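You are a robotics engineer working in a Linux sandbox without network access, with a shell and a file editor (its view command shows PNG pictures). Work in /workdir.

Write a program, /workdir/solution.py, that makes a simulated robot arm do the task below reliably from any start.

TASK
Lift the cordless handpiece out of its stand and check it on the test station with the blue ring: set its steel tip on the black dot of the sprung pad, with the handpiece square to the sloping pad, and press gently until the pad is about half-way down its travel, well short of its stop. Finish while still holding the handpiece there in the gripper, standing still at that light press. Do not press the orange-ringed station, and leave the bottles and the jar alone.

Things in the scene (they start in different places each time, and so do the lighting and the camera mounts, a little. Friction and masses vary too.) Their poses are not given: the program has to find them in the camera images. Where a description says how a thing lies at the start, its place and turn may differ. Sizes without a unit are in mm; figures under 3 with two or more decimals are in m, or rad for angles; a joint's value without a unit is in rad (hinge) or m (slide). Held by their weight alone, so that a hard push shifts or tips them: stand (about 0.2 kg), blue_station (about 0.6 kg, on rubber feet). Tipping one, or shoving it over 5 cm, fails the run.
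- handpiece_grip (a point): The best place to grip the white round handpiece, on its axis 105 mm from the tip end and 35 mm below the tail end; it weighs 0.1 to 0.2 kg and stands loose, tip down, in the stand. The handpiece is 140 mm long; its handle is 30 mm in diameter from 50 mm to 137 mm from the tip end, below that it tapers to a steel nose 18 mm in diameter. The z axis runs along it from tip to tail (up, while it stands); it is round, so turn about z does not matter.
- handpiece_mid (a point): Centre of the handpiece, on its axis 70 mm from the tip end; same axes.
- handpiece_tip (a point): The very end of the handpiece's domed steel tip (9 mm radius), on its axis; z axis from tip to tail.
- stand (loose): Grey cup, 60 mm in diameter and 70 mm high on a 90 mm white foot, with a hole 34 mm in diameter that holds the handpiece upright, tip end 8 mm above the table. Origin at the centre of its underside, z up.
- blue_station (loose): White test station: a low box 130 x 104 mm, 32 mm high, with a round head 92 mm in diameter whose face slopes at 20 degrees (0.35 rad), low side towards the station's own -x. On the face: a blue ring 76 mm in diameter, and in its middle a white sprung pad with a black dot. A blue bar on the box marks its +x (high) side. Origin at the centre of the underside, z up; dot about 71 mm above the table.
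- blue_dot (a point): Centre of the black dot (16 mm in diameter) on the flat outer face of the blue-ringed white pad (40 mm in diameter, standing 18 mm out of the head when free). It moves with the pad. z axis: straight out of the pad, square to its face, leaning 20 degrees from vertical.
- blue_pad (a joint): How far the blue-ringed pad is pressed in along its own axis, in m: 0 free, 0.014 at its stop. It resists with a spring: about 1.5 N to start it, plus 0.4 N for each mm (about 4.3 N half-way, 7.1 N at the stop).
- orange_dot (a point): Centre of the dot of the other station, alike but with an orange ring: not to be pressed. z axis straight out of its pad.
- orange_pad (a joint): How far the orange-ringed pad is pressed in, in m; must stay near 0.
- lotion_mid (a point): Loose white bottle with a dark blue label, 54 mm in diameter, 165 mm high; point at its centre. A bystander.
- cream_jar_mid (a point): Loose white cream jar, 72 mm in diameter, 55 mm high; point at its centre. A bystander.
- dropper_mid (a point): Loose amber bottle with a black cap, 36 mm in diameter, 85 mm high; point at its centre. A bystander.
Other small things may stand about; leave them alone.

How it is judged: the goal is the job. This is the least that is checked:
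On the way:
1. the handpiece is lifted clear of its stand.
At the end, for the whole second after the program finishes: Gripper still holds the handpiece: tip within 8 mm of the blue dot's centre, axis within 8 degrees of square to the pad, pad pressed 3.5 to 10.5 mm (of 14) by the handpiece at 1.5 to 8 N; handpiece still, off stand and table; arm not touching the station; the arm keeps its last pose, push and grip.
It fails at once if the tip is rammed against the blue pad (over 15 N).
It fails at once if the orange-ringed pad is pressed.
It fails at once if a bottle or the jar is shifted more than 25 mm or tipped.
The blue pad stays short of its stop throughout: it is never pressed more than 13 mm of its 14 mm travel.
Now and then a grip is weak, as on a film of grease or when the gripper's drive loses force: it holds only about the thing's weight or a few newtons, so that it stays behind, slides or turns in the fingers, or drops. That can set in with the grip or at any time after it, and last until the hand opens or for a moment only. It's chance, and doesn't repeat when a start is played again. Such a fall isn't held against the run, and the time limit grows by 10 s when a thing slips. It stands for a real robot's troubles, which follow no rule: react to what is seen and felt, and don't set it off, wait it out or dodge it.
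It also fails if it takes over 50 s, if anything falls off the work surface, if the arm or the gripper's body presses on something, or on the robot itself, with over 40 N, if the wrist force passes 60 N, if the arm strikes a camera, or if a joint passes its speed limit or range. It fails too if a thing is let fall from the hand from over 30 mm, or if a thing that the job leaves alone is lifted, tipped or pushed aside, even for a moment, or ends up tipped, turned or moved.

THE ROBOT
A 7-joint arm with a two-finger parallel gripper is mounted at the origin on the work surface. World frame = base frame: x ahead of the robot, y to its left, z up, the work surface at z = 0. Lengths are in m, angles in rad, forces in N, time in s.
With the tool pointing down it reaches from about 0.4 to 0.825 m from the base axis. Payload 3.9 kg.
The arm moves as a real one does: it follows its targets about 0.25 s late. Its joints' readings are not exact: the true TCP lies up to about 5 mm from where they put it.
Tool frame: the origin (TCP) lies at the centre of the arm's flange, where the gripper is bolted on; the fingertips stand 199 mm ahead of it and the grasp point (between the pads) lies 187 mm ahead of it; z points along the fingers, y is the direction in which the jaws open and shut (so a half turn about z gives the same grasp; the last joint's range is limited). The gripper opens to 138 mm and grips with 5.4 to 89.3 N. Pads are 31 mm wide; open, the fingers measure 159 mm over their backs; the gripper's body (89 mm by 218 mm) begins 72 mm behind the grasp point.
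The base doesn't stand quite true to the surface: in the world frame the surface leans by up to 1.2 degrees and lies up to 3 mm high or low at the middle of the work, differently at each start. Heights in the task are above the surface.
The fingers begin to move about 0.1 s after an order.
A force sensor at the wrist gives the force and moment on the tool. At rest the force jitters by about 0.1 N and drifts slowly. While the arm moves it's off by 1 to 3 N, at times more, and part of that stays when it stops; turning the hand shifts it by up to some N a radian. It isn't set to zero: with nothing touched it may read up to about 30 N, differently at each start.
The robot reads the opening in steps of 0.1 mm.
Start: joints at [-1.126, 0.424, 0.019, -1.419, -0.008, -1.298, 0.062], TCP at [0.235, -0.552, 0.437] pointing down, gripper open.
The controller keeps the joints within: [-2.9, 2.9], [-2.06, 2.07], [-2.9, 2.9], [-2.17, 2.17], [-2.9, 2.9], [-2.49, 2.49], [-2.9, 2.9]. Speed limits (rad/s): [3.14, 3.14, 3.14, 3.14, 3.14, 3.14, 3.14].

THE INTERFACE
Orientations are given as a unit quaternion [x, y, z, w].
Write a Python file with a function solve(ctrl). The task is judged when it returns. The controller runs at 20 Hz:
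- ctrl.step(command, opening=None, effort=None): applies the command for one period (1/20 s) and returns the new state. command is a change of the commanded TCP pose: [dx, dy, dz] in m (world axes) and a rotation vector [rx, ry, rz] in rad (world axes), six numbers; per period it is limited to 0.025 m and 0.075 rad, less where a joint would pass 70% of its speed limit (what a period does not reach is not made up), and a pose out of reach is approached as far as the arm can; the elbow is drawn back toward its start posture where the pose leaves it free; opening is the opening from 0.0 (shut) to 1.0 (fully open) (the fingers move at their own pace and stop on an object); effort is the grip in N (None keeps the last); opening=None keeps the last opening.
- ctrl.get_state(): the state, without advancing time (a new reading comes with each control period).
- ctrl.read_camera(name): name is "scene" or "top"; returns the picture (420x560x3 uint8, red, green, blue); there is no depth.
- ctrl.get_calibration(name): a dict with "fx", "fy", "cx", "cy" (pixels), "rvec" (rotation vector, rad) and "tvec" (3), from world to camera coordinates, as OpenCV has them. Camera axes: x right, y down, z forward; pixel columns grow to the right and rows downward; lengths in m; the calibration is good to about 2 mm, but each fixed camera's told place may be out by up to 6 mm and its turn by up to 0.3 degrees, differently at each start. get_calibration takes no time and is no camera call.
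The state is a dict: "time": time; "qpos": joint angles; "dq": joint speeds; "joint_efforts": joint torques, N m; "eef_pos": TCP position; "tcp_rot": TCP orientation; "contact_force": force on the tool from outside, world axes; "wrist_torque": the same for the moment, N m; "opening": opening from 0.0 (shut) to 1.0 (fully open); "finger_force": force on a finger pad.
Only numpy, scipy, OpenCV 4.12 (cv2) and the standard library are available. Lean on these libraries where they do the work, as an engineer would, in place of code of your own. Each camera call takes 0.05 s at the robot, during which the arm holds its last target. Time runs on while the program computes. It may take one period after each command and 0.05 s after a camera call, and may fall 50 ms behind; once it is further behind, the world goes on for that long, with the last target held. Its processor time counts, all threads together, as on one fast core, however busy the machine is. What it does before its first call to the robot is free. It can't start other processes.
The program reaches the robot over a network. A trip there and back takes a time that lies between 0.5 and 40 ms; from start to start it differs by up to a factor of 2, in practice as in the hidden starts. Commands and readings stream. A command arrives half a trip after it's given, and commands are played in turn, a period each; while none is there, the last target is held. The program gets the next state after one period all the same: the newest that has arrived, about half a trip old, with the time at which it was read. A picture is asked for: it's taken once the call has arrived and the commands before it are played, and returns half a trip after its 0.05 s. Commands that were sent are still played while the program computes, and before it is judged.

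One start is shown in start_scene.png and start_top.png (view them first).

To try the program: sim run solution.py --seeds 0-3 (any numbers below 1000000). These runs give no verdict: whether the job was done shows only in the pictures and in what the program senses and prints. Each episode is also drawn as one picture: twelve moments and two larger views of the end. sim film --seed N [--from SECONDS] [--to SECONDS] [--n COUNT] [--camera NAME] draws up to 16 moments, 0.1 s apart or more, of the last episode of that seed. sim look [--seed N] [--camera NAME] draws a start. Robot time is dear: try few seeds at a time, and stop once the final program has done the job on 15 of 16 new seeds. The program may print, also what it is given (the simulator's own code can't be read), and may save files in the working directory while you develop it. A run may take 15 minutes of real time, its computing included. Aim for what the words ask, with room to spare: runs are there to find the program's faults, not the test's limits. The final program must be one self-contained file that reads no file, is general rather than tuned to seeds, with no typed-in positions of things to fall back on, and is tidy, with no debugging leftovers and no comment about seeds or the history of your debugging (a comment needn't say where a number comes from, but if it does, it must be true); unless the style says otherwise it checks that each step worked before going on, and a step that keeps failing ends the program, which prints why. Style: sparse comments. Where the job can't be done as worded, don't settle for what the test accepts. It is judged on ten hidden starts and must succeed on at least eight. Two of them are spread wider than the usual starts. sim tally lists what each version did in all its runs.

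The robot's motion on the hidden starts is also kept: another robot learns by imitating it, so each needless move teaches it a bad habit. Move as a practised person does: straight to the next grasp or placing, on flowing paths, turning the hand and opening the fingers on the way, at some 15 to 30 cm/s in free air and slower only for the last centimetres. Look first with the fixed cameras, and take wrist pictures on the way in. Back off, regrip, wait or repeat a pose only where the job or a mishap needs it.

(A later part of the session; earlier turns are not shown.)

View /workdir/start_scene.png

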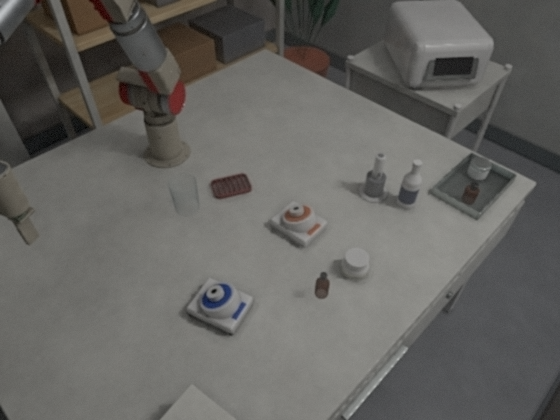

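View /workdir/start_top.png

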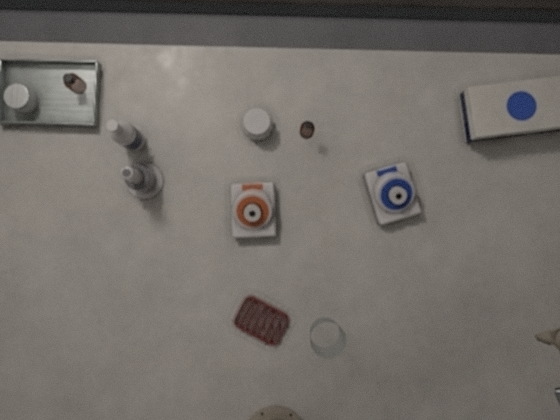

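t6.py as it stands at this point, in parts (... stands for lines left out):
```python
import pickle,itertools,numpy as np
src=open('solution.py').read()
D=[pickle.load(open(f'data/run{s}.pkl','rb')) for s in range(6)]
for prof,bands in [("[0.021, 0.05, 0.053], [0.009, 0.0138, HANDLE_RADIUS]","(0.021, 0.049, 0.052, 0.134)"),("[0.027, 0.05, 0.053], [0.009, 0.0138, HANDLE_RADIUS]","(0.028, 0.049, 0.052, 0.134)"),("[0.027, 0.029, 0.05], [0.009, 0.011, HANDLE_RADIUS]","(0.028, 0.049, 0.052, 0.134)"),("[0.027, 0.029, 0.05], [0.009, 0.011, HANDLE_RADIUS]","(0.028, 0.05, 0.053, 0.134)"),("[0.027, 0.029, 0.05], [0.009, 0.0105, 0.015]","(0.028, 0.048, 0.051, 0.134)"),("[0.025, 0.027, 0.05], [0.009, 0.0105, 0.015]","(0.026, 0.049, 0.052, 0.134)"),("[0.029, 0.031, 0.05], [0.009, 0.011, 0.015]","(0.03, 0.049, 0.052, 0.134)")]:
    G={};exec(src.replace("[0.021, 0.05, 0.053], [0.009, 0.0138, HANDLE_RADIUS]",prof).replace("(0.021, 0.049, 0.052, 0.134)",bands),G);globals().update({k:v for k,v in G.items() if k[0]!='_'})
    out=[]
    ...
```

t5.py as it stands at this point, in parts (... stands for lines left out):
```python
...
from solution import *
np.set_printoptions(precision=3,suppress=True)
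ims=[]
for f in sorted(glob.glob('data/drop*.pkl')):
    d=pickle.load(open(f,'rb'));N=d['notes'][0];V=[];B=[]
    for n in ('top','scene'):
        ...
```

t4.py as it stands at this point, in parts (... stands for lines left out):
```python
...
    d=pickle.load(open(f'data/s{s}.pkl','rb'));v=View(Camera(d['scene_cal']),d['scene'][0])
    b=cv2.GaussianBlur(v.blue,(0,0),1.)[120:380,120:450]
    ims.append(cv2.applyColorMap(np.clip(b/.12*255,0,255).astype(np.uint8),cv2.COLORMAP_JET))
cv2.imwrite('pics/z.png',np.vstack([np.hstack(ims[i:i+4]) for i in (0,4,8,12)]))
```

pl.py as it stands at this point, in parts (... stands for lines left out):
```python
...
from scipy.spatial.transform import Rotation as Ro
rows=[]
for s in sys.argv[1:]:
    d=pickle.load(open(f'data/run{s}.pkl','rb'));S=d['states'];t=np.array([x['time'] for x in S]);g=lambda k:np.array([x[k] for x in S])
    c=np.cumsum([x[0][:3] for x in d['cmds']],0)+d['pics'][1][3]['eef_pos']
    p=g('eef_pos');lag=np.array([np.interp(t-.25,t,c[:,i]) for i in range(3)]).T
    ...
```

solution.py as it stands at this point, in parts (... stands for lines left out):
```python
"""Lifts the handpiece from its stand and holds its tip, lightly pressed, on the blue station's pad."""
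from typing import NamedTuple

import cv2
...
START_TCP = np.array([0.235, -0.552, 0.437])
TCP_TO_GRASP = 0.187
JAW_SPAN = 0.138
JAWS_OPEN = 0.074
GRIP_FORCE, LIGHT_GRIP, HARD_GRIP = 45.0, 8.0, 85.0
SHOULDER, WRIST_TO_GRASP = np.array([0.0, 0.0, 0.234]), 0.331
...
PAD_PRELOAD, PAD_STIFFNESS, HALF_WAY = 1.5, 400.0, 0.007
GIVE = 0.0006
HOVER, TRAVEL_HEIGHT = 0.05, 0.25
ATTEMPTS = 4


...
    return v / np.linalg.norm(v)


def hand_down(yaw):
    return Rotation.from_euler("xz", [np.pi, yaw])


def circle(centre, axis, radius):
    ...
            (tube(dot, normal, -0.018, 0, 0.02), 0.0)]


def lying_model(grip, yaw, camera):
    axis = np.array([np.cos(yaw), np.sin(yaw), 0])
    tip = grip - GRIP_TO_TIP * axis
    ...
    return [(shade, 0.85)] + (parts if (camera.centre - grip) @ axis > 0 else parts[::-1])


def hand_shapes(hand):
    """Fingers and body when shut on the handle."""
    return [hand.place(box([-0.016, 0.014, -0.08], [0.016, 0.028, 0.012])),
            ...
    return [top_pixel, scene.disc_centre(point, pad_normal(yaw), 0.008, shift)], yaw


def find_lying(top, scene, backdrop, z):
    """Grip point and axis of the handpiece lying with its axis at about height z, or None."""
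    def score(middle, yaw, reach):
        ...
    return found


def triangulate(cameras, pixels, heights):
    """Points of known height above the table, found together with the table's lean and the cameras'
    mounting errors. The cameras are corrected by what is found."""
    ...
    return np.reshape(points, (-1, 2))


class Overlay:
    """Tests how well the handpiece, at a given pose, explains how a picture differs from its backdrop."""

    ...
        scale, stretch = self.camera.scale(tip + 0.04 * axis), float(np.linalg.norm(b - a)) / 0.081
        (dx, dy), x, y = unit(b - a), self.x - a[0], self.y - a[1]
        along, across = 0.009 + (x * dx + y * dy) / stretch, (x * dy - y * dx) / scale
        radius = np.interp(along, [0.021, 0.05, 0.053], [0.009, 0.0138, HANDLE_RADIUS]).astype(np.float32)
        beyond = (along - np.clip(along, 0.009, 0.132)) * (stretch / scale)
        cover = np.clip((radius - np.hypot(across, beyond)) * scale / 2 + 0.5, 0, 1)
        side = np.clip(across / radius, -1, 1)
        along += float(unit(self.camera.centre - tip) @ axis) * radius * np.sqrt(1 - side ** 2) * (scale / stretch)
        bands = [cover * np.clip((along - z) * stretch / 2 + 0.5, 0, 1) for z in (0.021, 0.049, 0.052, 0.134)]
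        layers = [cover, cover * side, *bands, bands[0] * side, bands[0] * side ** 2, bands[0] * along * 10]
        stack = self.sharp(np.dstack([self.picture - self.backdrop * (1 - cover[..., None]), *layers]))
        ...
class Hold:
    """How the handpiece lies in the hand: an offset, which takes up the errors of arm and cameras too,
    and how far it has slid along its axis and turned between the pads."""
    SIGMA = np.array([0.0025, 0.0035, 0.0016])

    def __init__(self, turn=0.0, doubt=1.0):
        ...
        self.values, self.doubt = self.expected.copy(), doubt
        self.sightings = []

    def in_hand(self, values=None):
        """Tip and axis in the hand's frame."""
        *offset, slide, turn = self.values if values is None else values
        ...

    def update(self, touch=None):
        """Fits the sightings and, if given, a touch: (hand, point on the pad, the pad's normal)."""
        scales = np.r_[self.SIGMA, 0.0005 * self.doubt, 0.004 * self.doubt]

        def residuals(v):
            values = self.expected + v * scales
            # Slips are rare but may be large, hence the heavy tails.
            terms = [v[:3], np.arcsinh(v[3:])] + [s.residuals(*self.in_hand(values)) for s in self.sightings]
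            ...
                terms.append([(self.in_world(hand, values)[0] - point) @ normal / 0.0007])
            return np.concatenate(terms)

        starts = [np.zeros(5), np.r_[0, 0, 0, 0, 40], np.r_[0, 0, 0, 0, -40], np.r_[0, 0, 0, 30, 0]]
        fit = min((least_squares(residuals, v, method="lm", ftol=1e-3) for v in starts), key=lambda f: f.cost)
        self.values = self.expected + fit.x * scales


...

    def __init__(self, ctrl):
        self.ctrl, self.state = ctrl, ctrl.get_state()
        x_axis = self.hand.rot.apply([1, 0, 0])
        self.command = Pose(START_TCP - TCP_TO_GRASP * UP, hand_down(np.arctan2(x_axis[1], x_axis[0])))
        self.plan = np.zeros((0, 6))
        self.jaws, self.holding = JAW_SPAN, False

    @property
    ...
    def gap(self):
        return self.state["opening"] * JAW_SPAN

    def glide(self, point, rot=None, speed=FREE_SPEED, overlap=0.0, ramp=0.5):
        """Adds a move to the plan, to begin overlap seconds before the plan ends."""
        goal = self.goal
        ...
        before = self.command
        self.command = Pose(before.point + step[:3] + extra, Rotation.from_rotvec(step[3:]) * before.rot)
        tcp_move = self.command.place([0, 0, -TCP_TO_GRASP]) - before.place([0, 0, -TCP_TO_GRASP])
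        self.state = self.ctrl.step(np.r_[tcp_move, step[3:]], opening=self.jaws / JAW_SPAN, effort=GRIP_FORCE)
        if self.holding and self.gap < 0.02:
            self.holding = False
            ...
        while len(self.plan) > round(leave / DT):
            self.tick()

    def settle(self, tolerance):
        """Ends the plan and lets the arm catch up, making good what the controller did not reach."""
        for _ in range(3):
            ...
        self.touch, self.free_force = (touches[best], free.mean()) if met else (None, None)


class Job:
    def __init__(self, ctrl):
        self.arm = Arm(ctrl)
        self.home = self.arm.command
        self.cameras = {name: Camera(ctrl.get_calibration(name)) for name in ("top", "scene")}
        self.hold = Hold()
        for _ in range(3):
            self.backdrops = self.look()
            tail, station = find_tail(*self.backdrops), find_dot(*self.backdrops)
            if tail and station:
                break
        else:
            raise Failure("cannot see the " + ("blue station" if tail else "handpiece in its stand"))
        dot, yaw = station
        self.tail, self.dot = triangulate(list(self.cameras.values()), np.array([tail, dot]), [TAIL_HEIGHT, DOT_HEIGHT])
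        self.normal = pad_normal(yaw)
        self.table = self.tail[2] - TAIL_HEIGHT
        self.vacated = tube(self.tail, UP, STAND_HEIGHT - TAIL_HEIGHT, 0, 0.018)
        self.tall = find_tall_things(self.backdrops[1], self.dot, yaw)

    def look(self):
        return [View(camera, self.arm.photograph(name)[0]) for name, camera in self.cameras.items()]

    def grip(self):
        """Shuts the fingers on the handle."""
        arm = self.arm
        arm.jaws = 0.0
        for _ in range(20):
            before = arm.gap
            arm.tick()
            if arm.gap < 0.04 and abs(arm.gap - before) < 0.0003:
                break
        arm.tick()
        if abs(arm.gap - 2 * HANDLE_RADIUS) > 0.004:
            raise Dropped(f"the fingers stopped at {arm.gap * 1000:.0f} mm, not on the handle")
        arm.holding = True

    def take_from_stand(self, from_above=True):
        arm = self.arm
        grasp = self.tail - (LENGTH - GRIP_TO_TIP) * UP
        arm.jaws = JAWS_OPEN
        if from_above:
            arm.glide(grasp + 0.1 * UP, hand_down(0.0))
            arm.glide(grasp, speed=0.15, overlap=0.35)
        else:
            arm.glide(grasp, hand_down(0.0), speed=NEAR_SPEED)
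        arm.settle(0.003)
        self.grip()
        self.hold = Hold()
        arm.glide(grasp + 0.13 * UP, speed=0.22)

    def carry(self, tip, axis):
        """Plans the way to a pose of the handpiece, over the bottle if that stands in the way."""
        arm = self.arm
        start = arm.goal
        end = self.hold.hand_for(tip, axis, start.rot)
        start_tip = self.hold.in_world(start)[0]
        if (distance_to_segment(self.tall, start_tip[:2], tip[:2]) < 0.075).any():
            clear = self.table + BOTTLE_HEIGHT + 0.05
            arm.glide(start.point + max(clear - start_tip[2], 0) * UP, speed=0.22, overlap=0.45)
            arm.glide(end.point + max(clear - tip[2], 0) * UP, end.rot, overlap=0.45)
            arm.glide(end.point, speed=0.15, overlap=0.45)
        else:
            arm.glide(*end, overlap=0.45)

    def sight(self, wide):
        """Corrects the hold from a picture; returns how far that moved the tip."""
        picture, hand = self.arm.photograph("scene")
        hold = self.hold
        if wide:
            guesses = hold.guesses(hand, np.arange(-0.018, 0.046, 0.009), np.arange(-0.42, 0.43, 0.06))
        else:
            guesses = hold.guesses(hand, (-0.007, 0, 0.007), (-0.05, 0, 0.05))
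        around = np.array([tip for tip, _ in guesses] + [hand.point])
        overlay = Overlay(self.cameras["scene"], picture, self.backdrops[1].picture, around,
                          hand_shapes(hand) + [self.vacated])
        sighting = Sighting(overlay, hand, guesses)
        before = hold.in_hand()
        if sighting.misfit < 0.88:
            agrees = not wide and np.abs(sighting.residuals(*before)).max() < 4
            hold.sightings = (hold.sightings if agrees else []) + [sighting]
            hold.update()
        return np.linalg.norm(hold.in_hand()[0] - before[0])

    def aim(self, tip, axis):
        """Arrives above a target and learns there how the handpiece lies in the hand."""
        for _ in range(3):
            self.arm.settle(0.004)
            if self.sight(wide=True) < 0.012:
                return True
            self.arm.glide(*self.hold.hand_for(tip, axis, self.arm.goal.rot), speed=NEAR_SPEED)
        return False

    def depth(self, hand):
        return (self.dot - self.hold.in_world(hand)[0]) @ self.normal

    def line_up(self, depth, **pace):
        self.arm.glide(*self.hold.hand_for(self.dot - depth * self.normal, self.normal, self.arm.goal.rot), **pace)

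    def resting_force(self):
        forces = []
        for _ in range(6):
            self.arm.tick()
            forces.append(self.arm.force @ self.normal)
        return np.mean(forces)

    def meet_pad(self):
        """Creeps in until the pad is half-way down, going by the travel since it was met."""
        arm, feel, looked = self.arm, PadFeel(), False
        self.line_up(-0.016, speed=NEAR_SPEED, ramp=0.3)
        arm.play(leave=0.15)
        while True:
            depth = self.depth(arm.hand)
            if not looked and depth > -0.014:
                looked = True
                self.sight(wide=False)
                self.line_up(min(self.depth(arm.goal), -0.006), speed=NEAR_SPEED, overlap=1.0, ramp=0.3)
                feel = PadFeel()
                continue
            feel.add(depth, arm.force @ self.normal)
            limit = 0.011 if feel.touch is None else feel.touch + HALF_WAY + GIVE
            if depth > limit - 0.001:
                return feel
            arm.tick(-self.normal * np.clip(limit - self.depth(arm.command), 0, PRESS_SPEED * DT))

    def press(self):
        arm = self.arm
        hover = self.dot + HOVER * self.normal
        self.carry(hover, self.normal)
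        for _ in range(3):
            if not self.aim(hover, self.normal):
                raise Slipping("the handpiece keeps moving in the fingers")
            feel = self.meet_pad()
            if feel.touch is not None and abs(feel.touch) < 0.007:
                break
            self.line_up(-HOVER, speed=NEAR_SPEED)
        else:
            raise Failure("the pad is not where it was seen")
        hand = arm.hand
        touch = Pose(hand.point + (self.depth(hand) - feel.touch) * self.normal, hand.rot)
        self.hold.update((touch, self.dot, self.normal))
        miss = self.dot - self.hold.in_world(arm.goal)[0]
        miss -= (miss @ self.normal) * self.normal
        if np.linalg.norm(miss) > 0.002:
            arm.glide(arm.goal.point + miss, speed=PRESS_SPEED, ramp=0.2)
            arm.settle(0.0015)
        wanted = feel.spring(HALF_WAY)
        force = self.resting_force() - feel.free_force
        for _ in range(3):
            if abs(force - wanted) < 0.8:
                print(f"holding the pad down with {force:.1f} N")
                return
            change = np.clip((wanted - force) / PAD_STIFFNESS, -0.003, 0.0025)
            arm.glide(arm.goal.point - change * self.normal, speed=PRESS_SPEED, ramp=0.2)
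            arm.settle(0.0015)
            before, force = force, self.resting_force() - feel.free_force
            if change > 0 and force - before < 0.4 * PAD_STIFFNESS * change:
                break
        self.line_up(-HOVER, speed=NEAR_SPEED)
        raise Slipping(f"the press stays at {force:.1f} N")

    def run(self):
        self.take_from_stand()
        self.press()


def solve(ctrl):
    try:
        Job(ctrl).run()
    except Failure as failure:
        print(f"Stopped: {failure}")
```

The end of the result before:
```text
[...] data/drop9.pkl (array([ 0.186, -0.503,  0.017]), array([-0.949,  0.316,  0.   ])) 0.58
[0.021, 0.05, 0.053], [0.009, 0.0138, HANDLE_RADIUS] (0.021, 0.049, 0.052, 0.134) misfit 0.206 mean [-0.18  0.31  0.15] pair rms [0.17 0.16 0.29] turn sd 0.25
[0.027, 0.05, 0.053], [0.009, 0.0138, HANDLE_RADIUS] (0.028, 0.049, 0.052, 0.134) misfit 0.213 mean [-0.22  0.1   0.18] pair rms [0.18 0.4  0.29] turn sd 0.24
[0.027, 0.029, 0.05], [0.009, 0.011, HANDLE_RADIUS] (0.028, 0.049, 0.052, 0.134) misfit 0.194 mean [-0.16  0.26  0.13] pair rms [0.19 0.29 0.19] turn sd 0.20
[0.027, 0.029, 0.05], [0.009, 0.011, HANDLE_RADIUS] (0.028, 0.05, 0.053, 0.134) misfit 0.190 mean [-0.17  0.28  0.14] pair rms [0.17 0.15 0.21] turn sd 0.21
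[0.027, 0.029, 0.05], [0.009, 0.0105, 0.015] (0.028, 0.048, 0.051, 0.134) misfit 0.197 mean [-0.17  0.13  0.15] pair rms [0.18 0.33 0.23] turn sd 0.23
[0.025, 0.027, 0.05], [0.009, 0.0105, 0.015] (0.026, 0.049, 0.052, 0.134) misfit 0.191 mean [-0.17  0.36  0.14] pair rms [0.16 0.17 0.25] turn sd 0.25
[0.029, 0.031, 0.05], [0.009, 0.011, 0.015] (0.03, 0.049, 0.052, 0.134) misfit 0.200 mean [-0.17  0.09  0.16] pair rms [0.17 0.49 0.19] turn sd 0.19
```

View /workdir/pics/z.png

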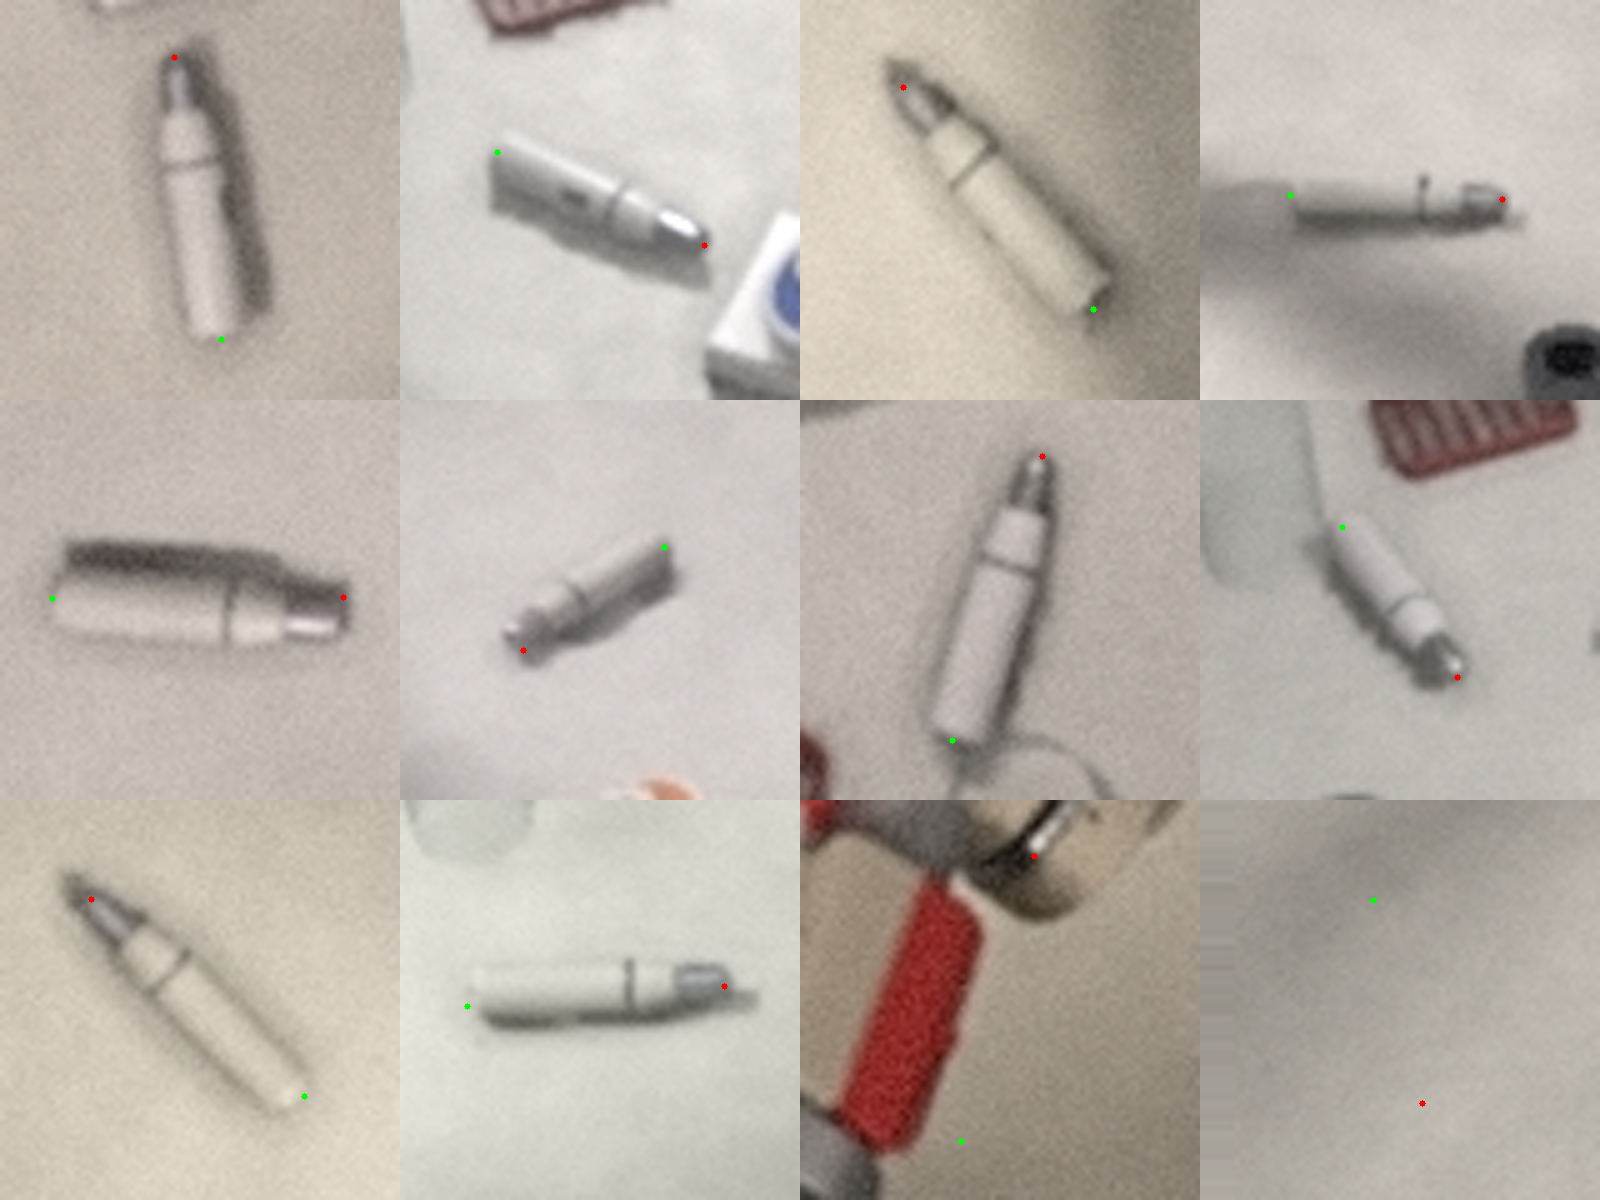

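```bash
cd /workdir; python3 - <<'E'
s=open('solution.py').read()
def rep(a,b,n=1):
    global s
    assert s.count(a)>=1,a
    s=s.replace(a,b,n)
def between(a,b,new):
    global s
    i=s.index(a);j=s.index(b,i);s=s[:i]+new+s[j:]
rep("[0.021, 0.05, 0.053], [0.009, 0.0138, HANDLE_RADIUS]","[0.027, 0.029, 0.05], [0.009, 0.011, HANDLE_RADIUS]")
rep("(0.021, 0.049, 0.052, 0.134)","(0.028, 0.05, 0.053, 0.134)")
between('def lying_model','def hand_shapes','''def lying_model(grip, axis, camera):
    tip = grip - GRIP_TO_TIP * axis
    shadow = np.vstack([circle(tip + 0.01 * axis, UP, 0.011), tube(tip, axis, 0.05, LENGTH, 0.019)]) - 0.004 * UP
    taper = np.vstack([circle(tip + 0.028 * axis, axis, 0.011), circle(tip + 0.05 * axis, axis, HANDLE_RADIUS)])
    parts = [(tube(tip, axis, 0.002, 0.028, 0.009), 0.65), (taper, 1.05),
             (tube(tip, axis, 0.05, 0.052, HANDLE_RADIUS), 0.6), (tube(tip, axis, 0.052, 0.138, HANDLE_RADIUS), 1.05)]
    return [(shadow, 0.85)] + (parts if (camera.centre - grip) @ axis > 0 else parts[::-1])


''')
between('def find_lying','def triangulate','''def find_lying(views, backdrops, z):
    """Grip point and axis of the handpiece lying with its axis at about height z, or None."""
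    top, scene = views
    top_change, scene_change = (view.grey - backdrop.grey for view, backdrop in zip(views, backdrops))

    def best_of(middle, yaws, reach):
        def attempt(yaw):
            model = lying_model(middle + (GRIP_TO_TIP - LENGTH / 2) * level(yaw), level(yaw), top.camera)
            return *top.match(top_change, model, 1.0, reach), yaw

        score, shift, yaw = max(map(attempt, yaws), key=lambda result: result[0])
        return score, top.camera.at_height(top.camera.project(middle) + shift, z), yaw

    amount = cv2.GaussianBlur(np.minimum(np.abs(detail(top_change)), 0.1) ** 2, (0, 0), 10)
    peaks = np.argwhere((amount == cv2.dilate(amount, np.ones((41, 41)))) & (amount > 1.5 * np.median(amount)))
    places = [top.camera.at_height(peak[::-1], z) for peak in sorted(peaks, key=lambda p: -amount[tuple(p)])]
    best, found = 0.58, None
    for place in [p for p in places if 0.2 < np.hypot(p[0], p[1]) < 0.9][:6]:
        _, middle, yaw = best_of(place, np.arange(0, 2 * np.pi, 0.12), reach=24)
        above, middle, yaw = best_of(middle, yaw + np.arange(-0.09, 0.1, 0.03), reach=2)
        grip, axis = middle + (GRIP_TO_TIP - LENGTH / 2) * level(yaw), level(yaw)
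        aside, _ = scene.match(scene_change, lying_model(grip, axis, scene.camera), 1.0, reach=4)
        if above + aside > best:
            best, found = above + aside, (grip, axis)
    return found


''')
rep('''def hand_down(yaw):
    return Rotation.from_euler("xz", [np.pi, yaw])
''','''def level(yaw):
    return np.array([np.cos(yaw), np.sin(yaw), 0.0])


def heading(v):
    return np.arctan2(v[1], v[0])


def hand_down(yaw):
    return Rotation.from_euler("xz", [np.pi, yaw])
''')
rep('''        x_axis = self.hand.rot.apply([1, 0, 0])
        self.command = Pose(START_TCP - TCP_TO_GRASP * UP, hand_down(np.arctan2(x_axis[1], x_axis[0])))
''','''        self.command = Pose(START_TCP - TCP_TO_GRASP * UP, hand_down(heading(self.hand.rot.apply([1, 0, 0]))))
''')
rep('self.jaws, self.holding = JAW_SPAN, False','self.jaws, self.effort, self.holding = JAW_SPAN, GRIP_FORCE, False')
between('        self.state = self.ctrl.step(','    def settle','''        self.state = self.ctrl.step(np.r_[tcp_move, step[3:]], opening=self.jaws / JAW_SPAN, effort=self.effort)
        if self.holding and self.gap < 0.02:
            self.holding = False
            self.brake()
            raise Dropped("the handpiece slipped out of the fingers")
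        if self.holding and self.effort == GRIP_FORCE and self.state["finger_force"] < GRIP_FORCE / 2:
            self.effort = HARD_GRIP

    def brake(self):
        self.plan = np.outer([0.75, 0.5, 0.25], self.plan[:1].sum(0))

    def play(self, leave=0.0):
        while len(self.plan) > round(leave / DT):
            self.tick()

    def feel_way(self, point, speed):
        """Moves to a point unless something is met first; tells whether it got there."""
        self.glide(point, speed=speed, ramp=0.2)
        free = self.force
        while len(self.plan) or np.linalg.norm(self.hand.point - point) > 0.0015 and self.moving:
            self.tick()
            if np.linalg.norm(self.force - free) > 6.0:
                self.plan = self.plan[:0]
                self.tick(self.hand.point - self.command.point + 0.002 * UP)
                return False
        return True

    def release(self, jaws):
        self.holding, self.jaws, self.effort = False, jaws, GRIP_FORCE
        for _ in range(10):
            self.tick()
            if self.gap > 0.04:
                return
        raise Failure("the fingers do not open")

''')
rep('''    def glide(self''','''    @property
    def moving(self):
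        return np.abs(self.state["dq"]).max() > 0.02

    def glide(self''')
rep('''        while len(self.plan) or np.linalg.norm(self.hand.point - point) > 0.0015 and self.moving:''','''        for _ in range(len(self.plan) + 5):''')
rep('''    @property
    def moving(self):
        return np.abs(self.state["dq"]).max() > 0.02

''','')
between('''    SIGMA = np.array([0.0025''','    def in_hand','''    SIGMA = np.array([0.0025, 0.0035, 0.0016, 0.0005, 0.004])
    ROUGH_SIGMA = np.array([0.0035, 0.0035, 0.003, 0.003, 0.02])

    def __init__(self, hand, grip, axis, rough):
        x, _, z = hand.rot.inv().apply(grip - hand.point)
        towards_tip = hand.rot.inv().apply(-axis)
        self.expected = np.array([x, 0, z, 0, np.arctan2(towards_tip[0], towards_tip[2])])
        self.values, self.scales = self.expected, self.ROUGH_SIGMA if rough else self.SIGMA
        self.sightings = []

''')
rep('''        scales = np.r_[self.SIGMA, 0.0005 * self.doubt, 0.004 * self.doubt]

        def''','''        def''')
rep('v * scales','v * self.scales');rep('fit.x * scales','fit.x * self.scales')
between('        starts = [np.zeros(5)','        fit = min','''        starts = np.array([[0, 0, 0, 0, 0], [0, 0, 0, 0, 0.16], [0, 0, 0, 0, -0.16], [0, 0, 0, 0.015, 0]]) / self.scales
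''')
rep('class Overlay:','''class Room:
    """Where the hand can go: the arm's reach and a cautious map of how high things stand."""
    CELL, CORNER, SIZE = 0.005, np.array([-0.2, -1.0]), (260, 400)
    FINGERS = np.mgrid[-0.016:0.017:0.008, -0.037:0.038:0.0074, -0.07:0.013:0.0205].reshape(3, -1).T
    BODY = np.mgrid[-0.045:0.046:0.015, -0.11:0.111:0.02, -0.187:-0.07:0.023].reshape(3, -1).T

    def __init__(self, top, table, tall):
        cells = np.moveaxis(np.indices(self.SIZE), 0, -1) * self.CELL + self.CORNER
        pixels = top.camera.project(np.dstack([cells, np.full(self.SIZE, table + 0.03)])).astype(np.float32)
        edges = np.abs(detail(cv2.GaussianBlur(top.grey, (0, 0), 0.8))) > 0.03
        edges = cv2.morphologyEx(edges.astype(np.uint8), cv2.MORPH_CLOSE, np.ones((15, 15)))
        self.heights = np.where(cv2.remap(edges, pixels, None, cv2.INTER_NEAREST), table + 0.125, -np.inf)
        for point in tall:
            self.heights[np.linalg.norm(cells - point, axis=2) < 0.05] = table + BOTTLE_HEIGHT + 0.02

    def clear(self, points):
        cells = np.clip(np.rint((points[:, :2] - self.CORNER) / self.CELL), 0, np.array(self.SIZE) - 1).astype(int)
        return (points[:, 2] > self.heights[tuple(cells.T)]).all()

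    @staticmethod
    def twist(hand):
        """About how far the last joint is turned."""
        upright = Rotation.align_vectors([-UP], [hand.rot.apply(UP)])[0] * hand.rot
        angle = heading(upright.apply([1, 0, 0])) - heading(hand.place(-WRIST_TO_GRASP * UP))
        return (angle + np.pi) % (2 * np.pi) - np.pi

    def fits(self, hand):
        wrist = hand.place(-WRIST_TO_GRASP * UP) - SHOULDER
        return (0.445 < np.linalg.norm(wrist) < 0.87 and np.hypot(wrist[0], wrist[1]) > 0.3 and abs(heading(wrist)) < 1.7
                and self.clear(hand.place(np.vstack([self.FINGERS, self.BODY]))) and abs(self.twist(hand)) < 2.1)


def lying_grasp(grip, axis, lean, side):
    """The hand on a lying handpiece, leaning towards its tail, with the fingers just off the table."""
    rot = Rotation.from_rotvec(lean * np.cross(UP, axis)) * hand_down(heading(side * axis))
    lowest = 0.012 * np.cos(lean) + 0.0155 * abs(np.sin(lean))
    return Pose(grip + (lowest + 0.006 - HANDLE_RADIUS) * UP, rot)


class Overlay:''')
between('class Job:','def solve','''class Job:
    def __init__(self, ctrl):
        self.arm = Arm(ctrl)
        self.home = self.arm.command
        self.cameras = {name: Camera(ctrl.get_calibration(name)) for name in ("top", "scene")}
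        self.hold = None
        for _ in range(3):
            self.backdrops = self.look()
            tail, station = find_tail(*self.backdrops), find_dot(*self.backdrops)
            if tail and station:
                break
        else:
            raise Failure("cannot see the " + ("blue station" if tail else "handpiece in its stand"))
        dot, yaw = station
        self.tail, self.dot = triangulate(list(self.cameras.values()), np.array([tail, dot]), [TAIL_HEIGHT, DOT_HEIGHT])
        self.normal = pad_normal(yaw)
        self.table = (self.tail[2] - TAIL_HEIGHT + self.dot[2] - DOT_HEIGHT) / 2
        self.vacated = tube(self.tail, UP, STAND_HEIGHT - TAIL_HEIGHT, 0, 0.018)
        self.tall = find_tall_things(self.backdrops[1], self.dot, yaw)

    @cached_property
    def room(self):
        return Room(self.backdrops[0], self.table, self.tall)

    def look(self):
        return [View(camera, self.arm.photograph(name)[0]) for name, camera in self.cameras.items()]

    def run(self):
        fetch = self.take_from_stand
        for _ in range(ATTEMPTS):
            try:
                fetch()
                self.press()
                return
            except (Slipping, Dropped) as mishap:
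                print(f"{self.arm.state['time']:.1f} s: {mishap}")
                fetch = self.regrip_in_stand if isinstance(mishap, Slipping) else self.retrieve
        raise Failure(f"the handpiece was not held firmly in {ATTEMPTS} tries")

    # Taking and carrying

    def grip(self, grip, axis, rough):
        arm = self.arm
        arm.jaws, arm.effort = 0.0, GRIP_FORCE
        for _ in range(20):
            before = arm.gap
            arm.tick()
            if arm.gap < 0.04 and abs(arm.gap - before) < 0.0003:
                break
        if abs(arm.gap - 2 * HANDLE_RADIUS) > 0.004:
            raise Dropped(f"the fingers stopped at {arm.gap * 1000:.0f} mm, not on the handle")
        arm.holding = True
        self.hold = Hold(arm.hand, grip, axis, rough)

    def take_from_stand(self):
        arm = self.arm
        grip = self.tail - (LENGTH - GRIP_TO_TIP) * UP
        arm.jaws = JAWS_OPEN
        if np.linalg.norm(arm.goal.point - grip) > 0.05 and np.linalg.norm((arm.goal.point - grip)[:2]) > 0.012:
            arm.glide(grip + 0.1 * UP, hand_down(0.0), overlap=0.2)
        arm.glide(grip, hand_down(0.0), speed=0.15, overlap=0.35)
        arm.settle(0.0025)
        self.grip(grip, UP, rough=self.hold is not None)
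        arm.glide(grip + 0.13 * UP, speed=0.22)
        while len(arm.plan) > 9:
            arm.tick()
            if arm.effort == HARD_GRIP:
                arm.brake()
                raise Slipping("the grip has gone weak")

    def carry(self, tip, axis):
        """Plans the way to a pose of the handpiece, over the bottle if that stands in the way."""
        arm = self.arm
        start = arm.goal
        end = self.hold.hand_for(tip, axis, start.rot)
        if abs(self.hold.expected[4]) > 0.3:
            end = self.spin_to_fit(tip, axis, end)
        if (distance_to_segment(self.tall, start.point[:2], tip[:2]) < 0.075).any():
            clear = self.table + BOTTLE_HEIGHT + 0.05 + GRIP_TO_TIP
            arm.glide(start.point + max(clear - start.point[2], 0) * UP, speed=0.22, overlap=0.45)
            arm.glide(end.point + max(clear - end.point[2], 0) * UP, end.rot, overlap=0.45)
            arm.glide(end.point, speed=0.15, overlap=0.45)
        else:
            arm.glide(*end, overlap=0.45)

    def spin_to_fit(self, tip, axis, hand):
        """For a slanting hold: turns the hand about the handpiece until it has room and does not hide it."""
        sight, twist = unit(self.cameras["scene"].centre - tip), self.room.twist(self.arm.goal)
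        for spin in sorted(np.arange(-2.4, 2.5, 0.2), key=abs):
            option = self.hold.hand_for(tip, axis, Rotation.from_rotvec(spin * axis) * hand.rot)
            lower = Pose(option.point - HOVER * axis, option.rot)
            behind = option.rot.apply(-UP)
            if (behind[2] > 0.6 and behind @ sight < 0.7 and self.room.fits(lower)
                    and abs(self.room.twist(option) - twist) < 2.6):
                return option
        raise Failure("no room for the hand as it now holds the handpiece")

    # Aiming and pressing

    def sight(self, wide):
        """Corrects the hold from a picture; returns how far that moved the tip."""
        picture, hand = self.arm.photograph("scene")
        hold = self.hold
        if wide:
            guesses = hold.guesses(hand, np.arange(-0.018, 0.046, 0.009), np.arange(-0.42, 0.43, 0.06))
        else:
            guesses = hold.guesses(hand, (-0.007, 0, 0.007), (-0.05, 0, 0.05))
        around = np.array([tip for tip, _ in guesses] + [hand.point])
        overlay = Overlay(self.cameras["scene"], picture, self.backdrops[1].picture, around,
                          hand_shapes(hand) + [self.vacated])
        sighting = Sighting(overlay, hand, guesses)
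        before = hold.in_hand()
        if sighting.misfit < 0.88:
            agrees = not wide and np.abs(sighting.residuals(*before)).max() < 4
            hold.sightings = (hold.sightings if agrees else []) + [sighting]
            hold.update()
        return np.linalg.norm(hold.in_hand()[0] - before[0])

    def aim(self, tip, axis):
        """Arrives above a target and learns there how the handpiece lies; tells whether it stays put."""
        for _ in range(3):
            self.arm.settle(0.004)
            if self.sight(wide=True) < 0.012:
                return True
            self.bring(tip, axis)
        return False

    def bring(self, tip, axis, speed=NEAR_SPEED, **pace):
        self.arm.glide(*self.hold.hand_for(tip, axis, self.arm.goal.rot), speed=speed, **pace)

    def depth(self, hand):
        return (self.dot - self.hold.in_world(hand)[0]) @ self.normal

    def meet_pad(self):
        """Creeps in until the pad is half-way down, going by the travel since it was met."""
        arm, feel, looked = self.arm, PadFeel(), False
        self.bring(self.dot + 0.016 * self.normal, self.normal, ramp=0.3)
        arm.play(leave=0.15)
        for _ in range(120):
            depth = self.depth(arm.hand)
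            if not looked and depth > -0.0145 and feel.touch is None:
                self.sight(wide=False)
                height = max(-self.depth(arm.goal), 0.006)
                self.bring(self.dot + height * self.normal, self.normal, overlap=1.0, ramp=0.3)
                feel, looked = PadFeel(), True
                continue
            feel.add(depth, arm.force @ self.normal)
            limit = 0.011 if feel.touch is None else feel.touch + HALF_WAY + GIVE
            if depth > limit - 0.001:
                break
            arm.tick(-self.normal * np.clip(limit - self.depth(arm.command), 0, PRESS_SPEED * DT))
        return feel

    def resting_force(self):
        forces = []
        for _ in range(6):
            self.arm.tick()
            forces.append(self.arm.force @ self.normal)
        return np.mean(forces)

    def centre_tip(self, touch_depth):
        """Where the pad was met tells what one camera cannot: the tip's place along the line of sight."""
        arm, hand = self.arm, self.arm.hand
        touch = Pose(hand.point + (self.depth(hand) - touch_depth) * self.normal, hand.rot)
        self.hold.update((touch, self.dot, self.normal))
        miss = self.dot - self.hold.in_world(arm.goal)[0]
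        miss -= (miss @ self.normal) * self.normal
        if np.linalg.norm(miss) > 0.003:
            arm.glide(arm.goal.point + miss, speed=PRESS_SPEED, ramp=0.2)
            arm.settle(0.0015)

    def press(self):
        arm = self.arm
        hover = self.dot + HOVER * self.normal
        self.carry(hover, self.normal)
        for _ in range(3):
            if not self.aim(hover, self.normal):
                raise Slipping("the handpiece keeps moving in the fingers")
            feel = self.meet_pad()
            if feel.touch is not None and abs(feel.touch) < 0.007:
                break
            self.bring(hover, self.normal)
        else:
            raise Failure("the pad is not felt where it was seen")
        self.centre_tip(feel.touch)
        wanted = feel.spring(HALF_WAY)
        force = self.resting_force() - feel.free_force
        for _ in range(3):
            if abs(force - wanted) < 0.8:
                print(f"Holding the pad down with {force:.1f} N")
                return
            change = np.clip((wanted - force) / PAD_STIFFNESS, -0.003, 0.0025)
            arm.glide(arm.goal.point - change * self.normal, speed=PRESS_SPEED, ramp=0.2)
            arm.settle(0.0015)
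            before, force = force, self.resting_force() - feel.free_force
            if change > 0 and force - before < 0.4 * PAD_STIFFNESS * change:
                break
        self.bring(hover, self.normal)
        raise Slipping(f"the press stays at {force:.1f} N")

    # Mishaps

    def regrip_in_stand(self):
        """Puts the handpiece back in its stand, lets go and takes it afresh."""
        arm = self.arm
        seat = self.tail - LENGTH * UP
        if np.linalg.norm((self.hold.in_world(arm.goal)[0] - seat)[:2]) > 0.02:
            above = self.tail + 0.025 * UP
            self.carry(above, UP)
            self.aim(above, UP)
            self.bring(seat + 0.076 * UP, UP, speed=0.15)
            arm.settle(0.002)
        home = self.hold.hand_for(seat + 0.001 * UP, UP, arm.goal.rot).point
        height = arm.goal.point[2] - home[2]
        if height > 0.05 and not arm.feel_way(home + 0.046 * UP, speed=0.025 if height < 0.08 else NEAR_SPEED):
            raise Failure("the handpiece does not go back into its stand")
        # It may have slid down: a light grip lets it slide back when it meets the bottom.
        arm.effort = LIGHT_GRIP
        arm.glide(home, speed=NEAR_SPEED, ramp=0.3)
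        arm.settle(0.003)
        arm.release(JAWS_OPEN)
        self.take_from_stand()

    def still_standing(self):
        """Whether the scene camera shows the handpiece in its stand; if so, notes where its tail now is."""
        scene = View(self.cameras["scene"], self.arm.photograph("scene")[0])
        model = stand_model(self.tail)
        score, shift = scene.match(scene.grey, model[-3:], 1.0, reach=4)
        if score < 0.6 * self.backdrops[1].match(self.backdrops[1].grey, model[-3:], 1.0, reach=4)[0]:
            return False
        self.tail = scene.camera.at_height(scene.disc_centre(self.tail, UP, 0.0095, shift), self.tail[2])
        return True

    def retrieve(self):
        """Takes the handpiece again after it stayed behind or fell."""
        arm = self.arm
        arm.jaws, arm.effort = JAWS_OPEN, GRIP_FORCE
        point = arm.goal.point
        if np.linalg.norm((point - self.tail)[:2]) < 0.08:
            arm.glide(np.r_[point[:2], max(point[2], self.tail[2] + 0.05)], speed=0.15, overlap=0.15, ramp=0.3)
            arm.settle(0.015)
            if self.still_standing():
                return self.take_from_stand()
        arm.glide(np.r_[point[:2], TRAVEL_HEIGHT], overlap=0.15)
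        arm.glide(*self.home, overlap=0.4)
        arm.settle(0.005)
        before = None
        for _ in range(6):
            views = self.look()
            lying = find_lying(views, self.backdrops, self.table + HANDLE_RADIUS)
            if lying and before and np.linalg.norm(lying[0] - before[0]) < 0.004:
                return self.take_from_table(*lying)
            if not lying and self.still_standing():
                return self.take_from_stand()
            before = lying
        raise Failure("the fallen handpiece " + ("keeps rolling" if lying else "cannot be seen"))

    def grasps(self, grip, axis, leans):
        for lean, side in product(leans, (1, -1)):
            hand = lying_grasp(grip, axis, lean, side)
            if self.room.fits(hand):
                yield lean, side, hand

    def better_place(self, grip, axis, lean, side):
        """The nearest place and direction in which to lay the handpiece so that the hand can lean to its tail."""
        twist = self.room.twist(lying_grasp(grip, axis, lean, side))
        shifts = np.arange(-0.3, 0.31, 0.03)
        options = product(shifts, shifts, np.arange(-2.4, 2.5, 0.3))
        for dx, dy, turn in sorted(options, key=lambda o: np.hypot(o[0], o[1]) + 0.08 * abs(o[2])):
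            place, direction = grip + [dx, dy, 0], level(heading(axis) + turn)
            outline = place + np.outer(np.arange(-0.12, 0.051, 0.01), direction)
            across = 0.025 * np.cross(UP, direction)
            if not (0.3 < place[0] < 0.75 and self.room.clear(np.vstack([outline - across, outline + across]))):
                continue
            down, again = (lying_grasp(place, direction, angle, side) for angle in (lean, TAIL_LEANS[0]))
            if self.room.fits(again) and self.room.fits(down) and abs(self.room.twist(down) - twist) < 2.6:
                return place, direction
        raise Failure("there is no room to turn the fallen handpiece")

    def lower_to_table(self, hand):
        arm = self.arm
        arm.glide(np.r_[hand.point[:2], TRAVEL_HEIGHT], hand.rot, overlap=0.4)
        arm.glide(hand.point + 0.008 * UP, speed=0.15, overlap=0.1)
        arm.settle(0.002)
        arm.feel_way(hand.point, speed=PRESS_SPEED)

    def take_from_table(self, grip, axis):
        """Only a hand that leans to the tail can stand the handpiece on the pad. Where that grasp is out of
        reach or blocked, the handpiece is first laid down in a better place."""
        arm = self.arm
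        options = list(self.grasps(grip, axis, TAIL_LEANS)) or list(self.grasps(grip, axis, OTHER_LEANS))
        if not options:
            raise Failure("the fallen handpiece lies where the hand cannot get at it")
        lean, side, hand = min((o for o in options if o[0] == options[0][0]), key=lambda o: abs(self.room.twist(o[2])))
        arm.jaws = JAWS_NARROW
        if lean not in TAIL_LEANS:
            place, direction = self.better_place(grip, axis, lean, side)
            self.lower_to_table(hand)
            self.grip(grip, axis, rough=True)
            arm.glide(np.r_[hand.point[:2], TRAVEL_HEIGHT])
            grip, axis = place, direction
            self.lower_to_table(lying_grasp(grip, axis, lean, side))
            arm.release(JAWS_NARROW)
            hand = lying_grasp(grip, axis, TAIL_LEANS[0], side)
            arm.glide(hand.point + 0.006 * UP, hand.rot)
            arm.settle(0.002)
            arm.feel_way(hand.point, speed=PRESS_SPEED)
        else:
            self.lower_to_table(hand)
        self.grip(grip, axis, rough=True)
        arm.glide(np.r_[hand.point[:2], TRAVEL_HEIGHT])


''')
rep('from typing import NamedTuple','from functools import cached_property\nfrom itertools import product\nfrom typing import NamedTuple')
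rep('JAWS_OPEN = 0.074','JAWS_OPEN, JAWS_NARROW = 0.074, 0.054')
rep('ATTEMPTS = 4','TAIL_LEANS, OTHER_LEANS = (0.8, 0.62), (0.0, 0.3, -0.3, -0.55, -0.8)\nATTEMPTS = 4')
open('solution.py','w').write(s)
E
cat > t7.py <<'E'
import pickle,time,glob,sys
from solution import *
np.set_printoptions(precision=3,suppress=True)
class Fake:
    def __init__(s,d): s.d=d
    def get_state(s): return s.d['pics'][0][2]
    def get_calibration(s,n): return s.d['cal'][n]
    def read_camera(s,n): return [p[1] for p in s.d['pics'] if p[0]==n][s.k]
ims=[]
for f in sorted(glob.glob('data/drop*.pkl')):
    F=Fake(pickle.load(open(f,'rb')));F.k=0;j=Job(F);F.k=-1;V=j.look()
    m=stand_model(j.tail)[-3:];print(f,'standing',[round(v.match(v.grey,m,1.,4)[0],2) for v in (j.backdrops[1],V[1])])
    r=find_lying(V,j.backdrops,j.table+.015);print('  ',r)
    im=cv2.cvtColor((np.clip(j.room.heights,0,1)*1200).astype(np.uint8),cv2.COLOR_GRAY2BGR)
    def draw(P,c):
        for p in P: im[tuple(np.rint((p[:2]-Room.CORNER)/Room.CELL).astype(int))]=c
    if r:
        draw(r[0]+np.outer(np.arange(-.105,.035,.003),r[1]),(0,0,255))
        o=list(j.grasps(*r,TAIL_LEANS)) or list(j.grasps(*r,OTHER_LEANS));print('  ',[(a,b,round(Room.twist(h),2)) for a,b,h in o])
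        if o and o[0][0] not in TAIL_LEANS:
            t=time.process_time();b=j.better_place(*r,*o[0][:2]);print('  ',b,time.process_time()-t);draw(b[0]+np.outer(np.arange(-.105,.035,.003),b[1]),(0,255,0));draw([b[0]+.01*np.cross(UP,b[1])],(0,255,255))
    ims.append(cv2.resize(im[::-1,::-1][20:240,60:340],None,fx=2,fy=2,interpolation=0))
cv2.imwrite('pics/z.png',np.vstack([np.hstack(ims[:3]),np.hstack(ims[3:6])]))
for s in range(6):
    F=Fake(pickle.load(open(f'data/run{s}.pkl','rb')));F.k=0;j=Job(F);F.k=-1;V=j.look()
    m=stand_model(j.tail)[-3:];print(s,'standing',[round(v.match(v.grey,m,1.,4)[0],2) for v in (j.backdrops[1],V[1])])
E
export OMP_NUM_THREADS=1 OPENBLAS_NUM_THREADS=1; python3 t7.py
```

View /workdir/pics/z.png

```text
data/drop10.pkl standing [0.51, 0.19]
   (array([ 0.402, -0.085,  0.015]), array([-0.982, -0.187,  0.   ]))
   [(-0.3, -1, np.float64(0.32)), (-0.55, -1, np.float64(0.28))]
   (array([ 0.312, -0.385,  0.015]), array([-0.883, -0.469,  0.   ])) 0.21712584999999995
data/drop11.pkl standing [0.46, 0.11]
   (array([0.214, 0.201, 0.014]), array([-0.766, -0.643,  0.   ]))
   [(-0.55, -1, np.float64(-0.03)), (-0.8, -1, np.float64(-0.03))]
   (array([0.304, 0.261, 0.014]), array([-0.696,  0.718,  0.   ])) 0.05965782999999991
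data/drop6.pkl standing [0.39, 0.16]
   (array([0.273, 0.263, 0.015]), array([-0.019,  1.   ,  0.   ]))
   [(0.8, 1, np.float64(0.51)), (0.62, 1, np.float64(0.55))]
data/drop7.pkl standing [0.38, 0.13]
   (array([ 0.321, -0.088,  0.015]), array([-0.958,  0.287,  0.   ]))
   []
data/drop8.pkl standing [0.36, 0.17]
   (array([ 0.401, -0.181,  0.014]), array([-0.661, -0.75 ,  0.   ]))
   [(-0.3, 1, np.float64(-2.07)), (-0.3, -1, np.float64(1.08)), (-0.55, -1, np.float64(0.95)), (-0.8, -1, np.float64(0.85))]
   (array([ 0.401, -0.181,  0.014]), array([-0.41 , -0.912,  0.   ])) 0.011291529999999383
data/drop9.pkl standing [0.45, 0.5]
   None
0 standing [0.5, 0.15]
1 standing [0.38, 0.15]
2 standing [0.42, 0.23]
3 standing [0.35, 0.17]
4 standing [0.42, 0.12]
5 standing [0.44, 0.2]
```

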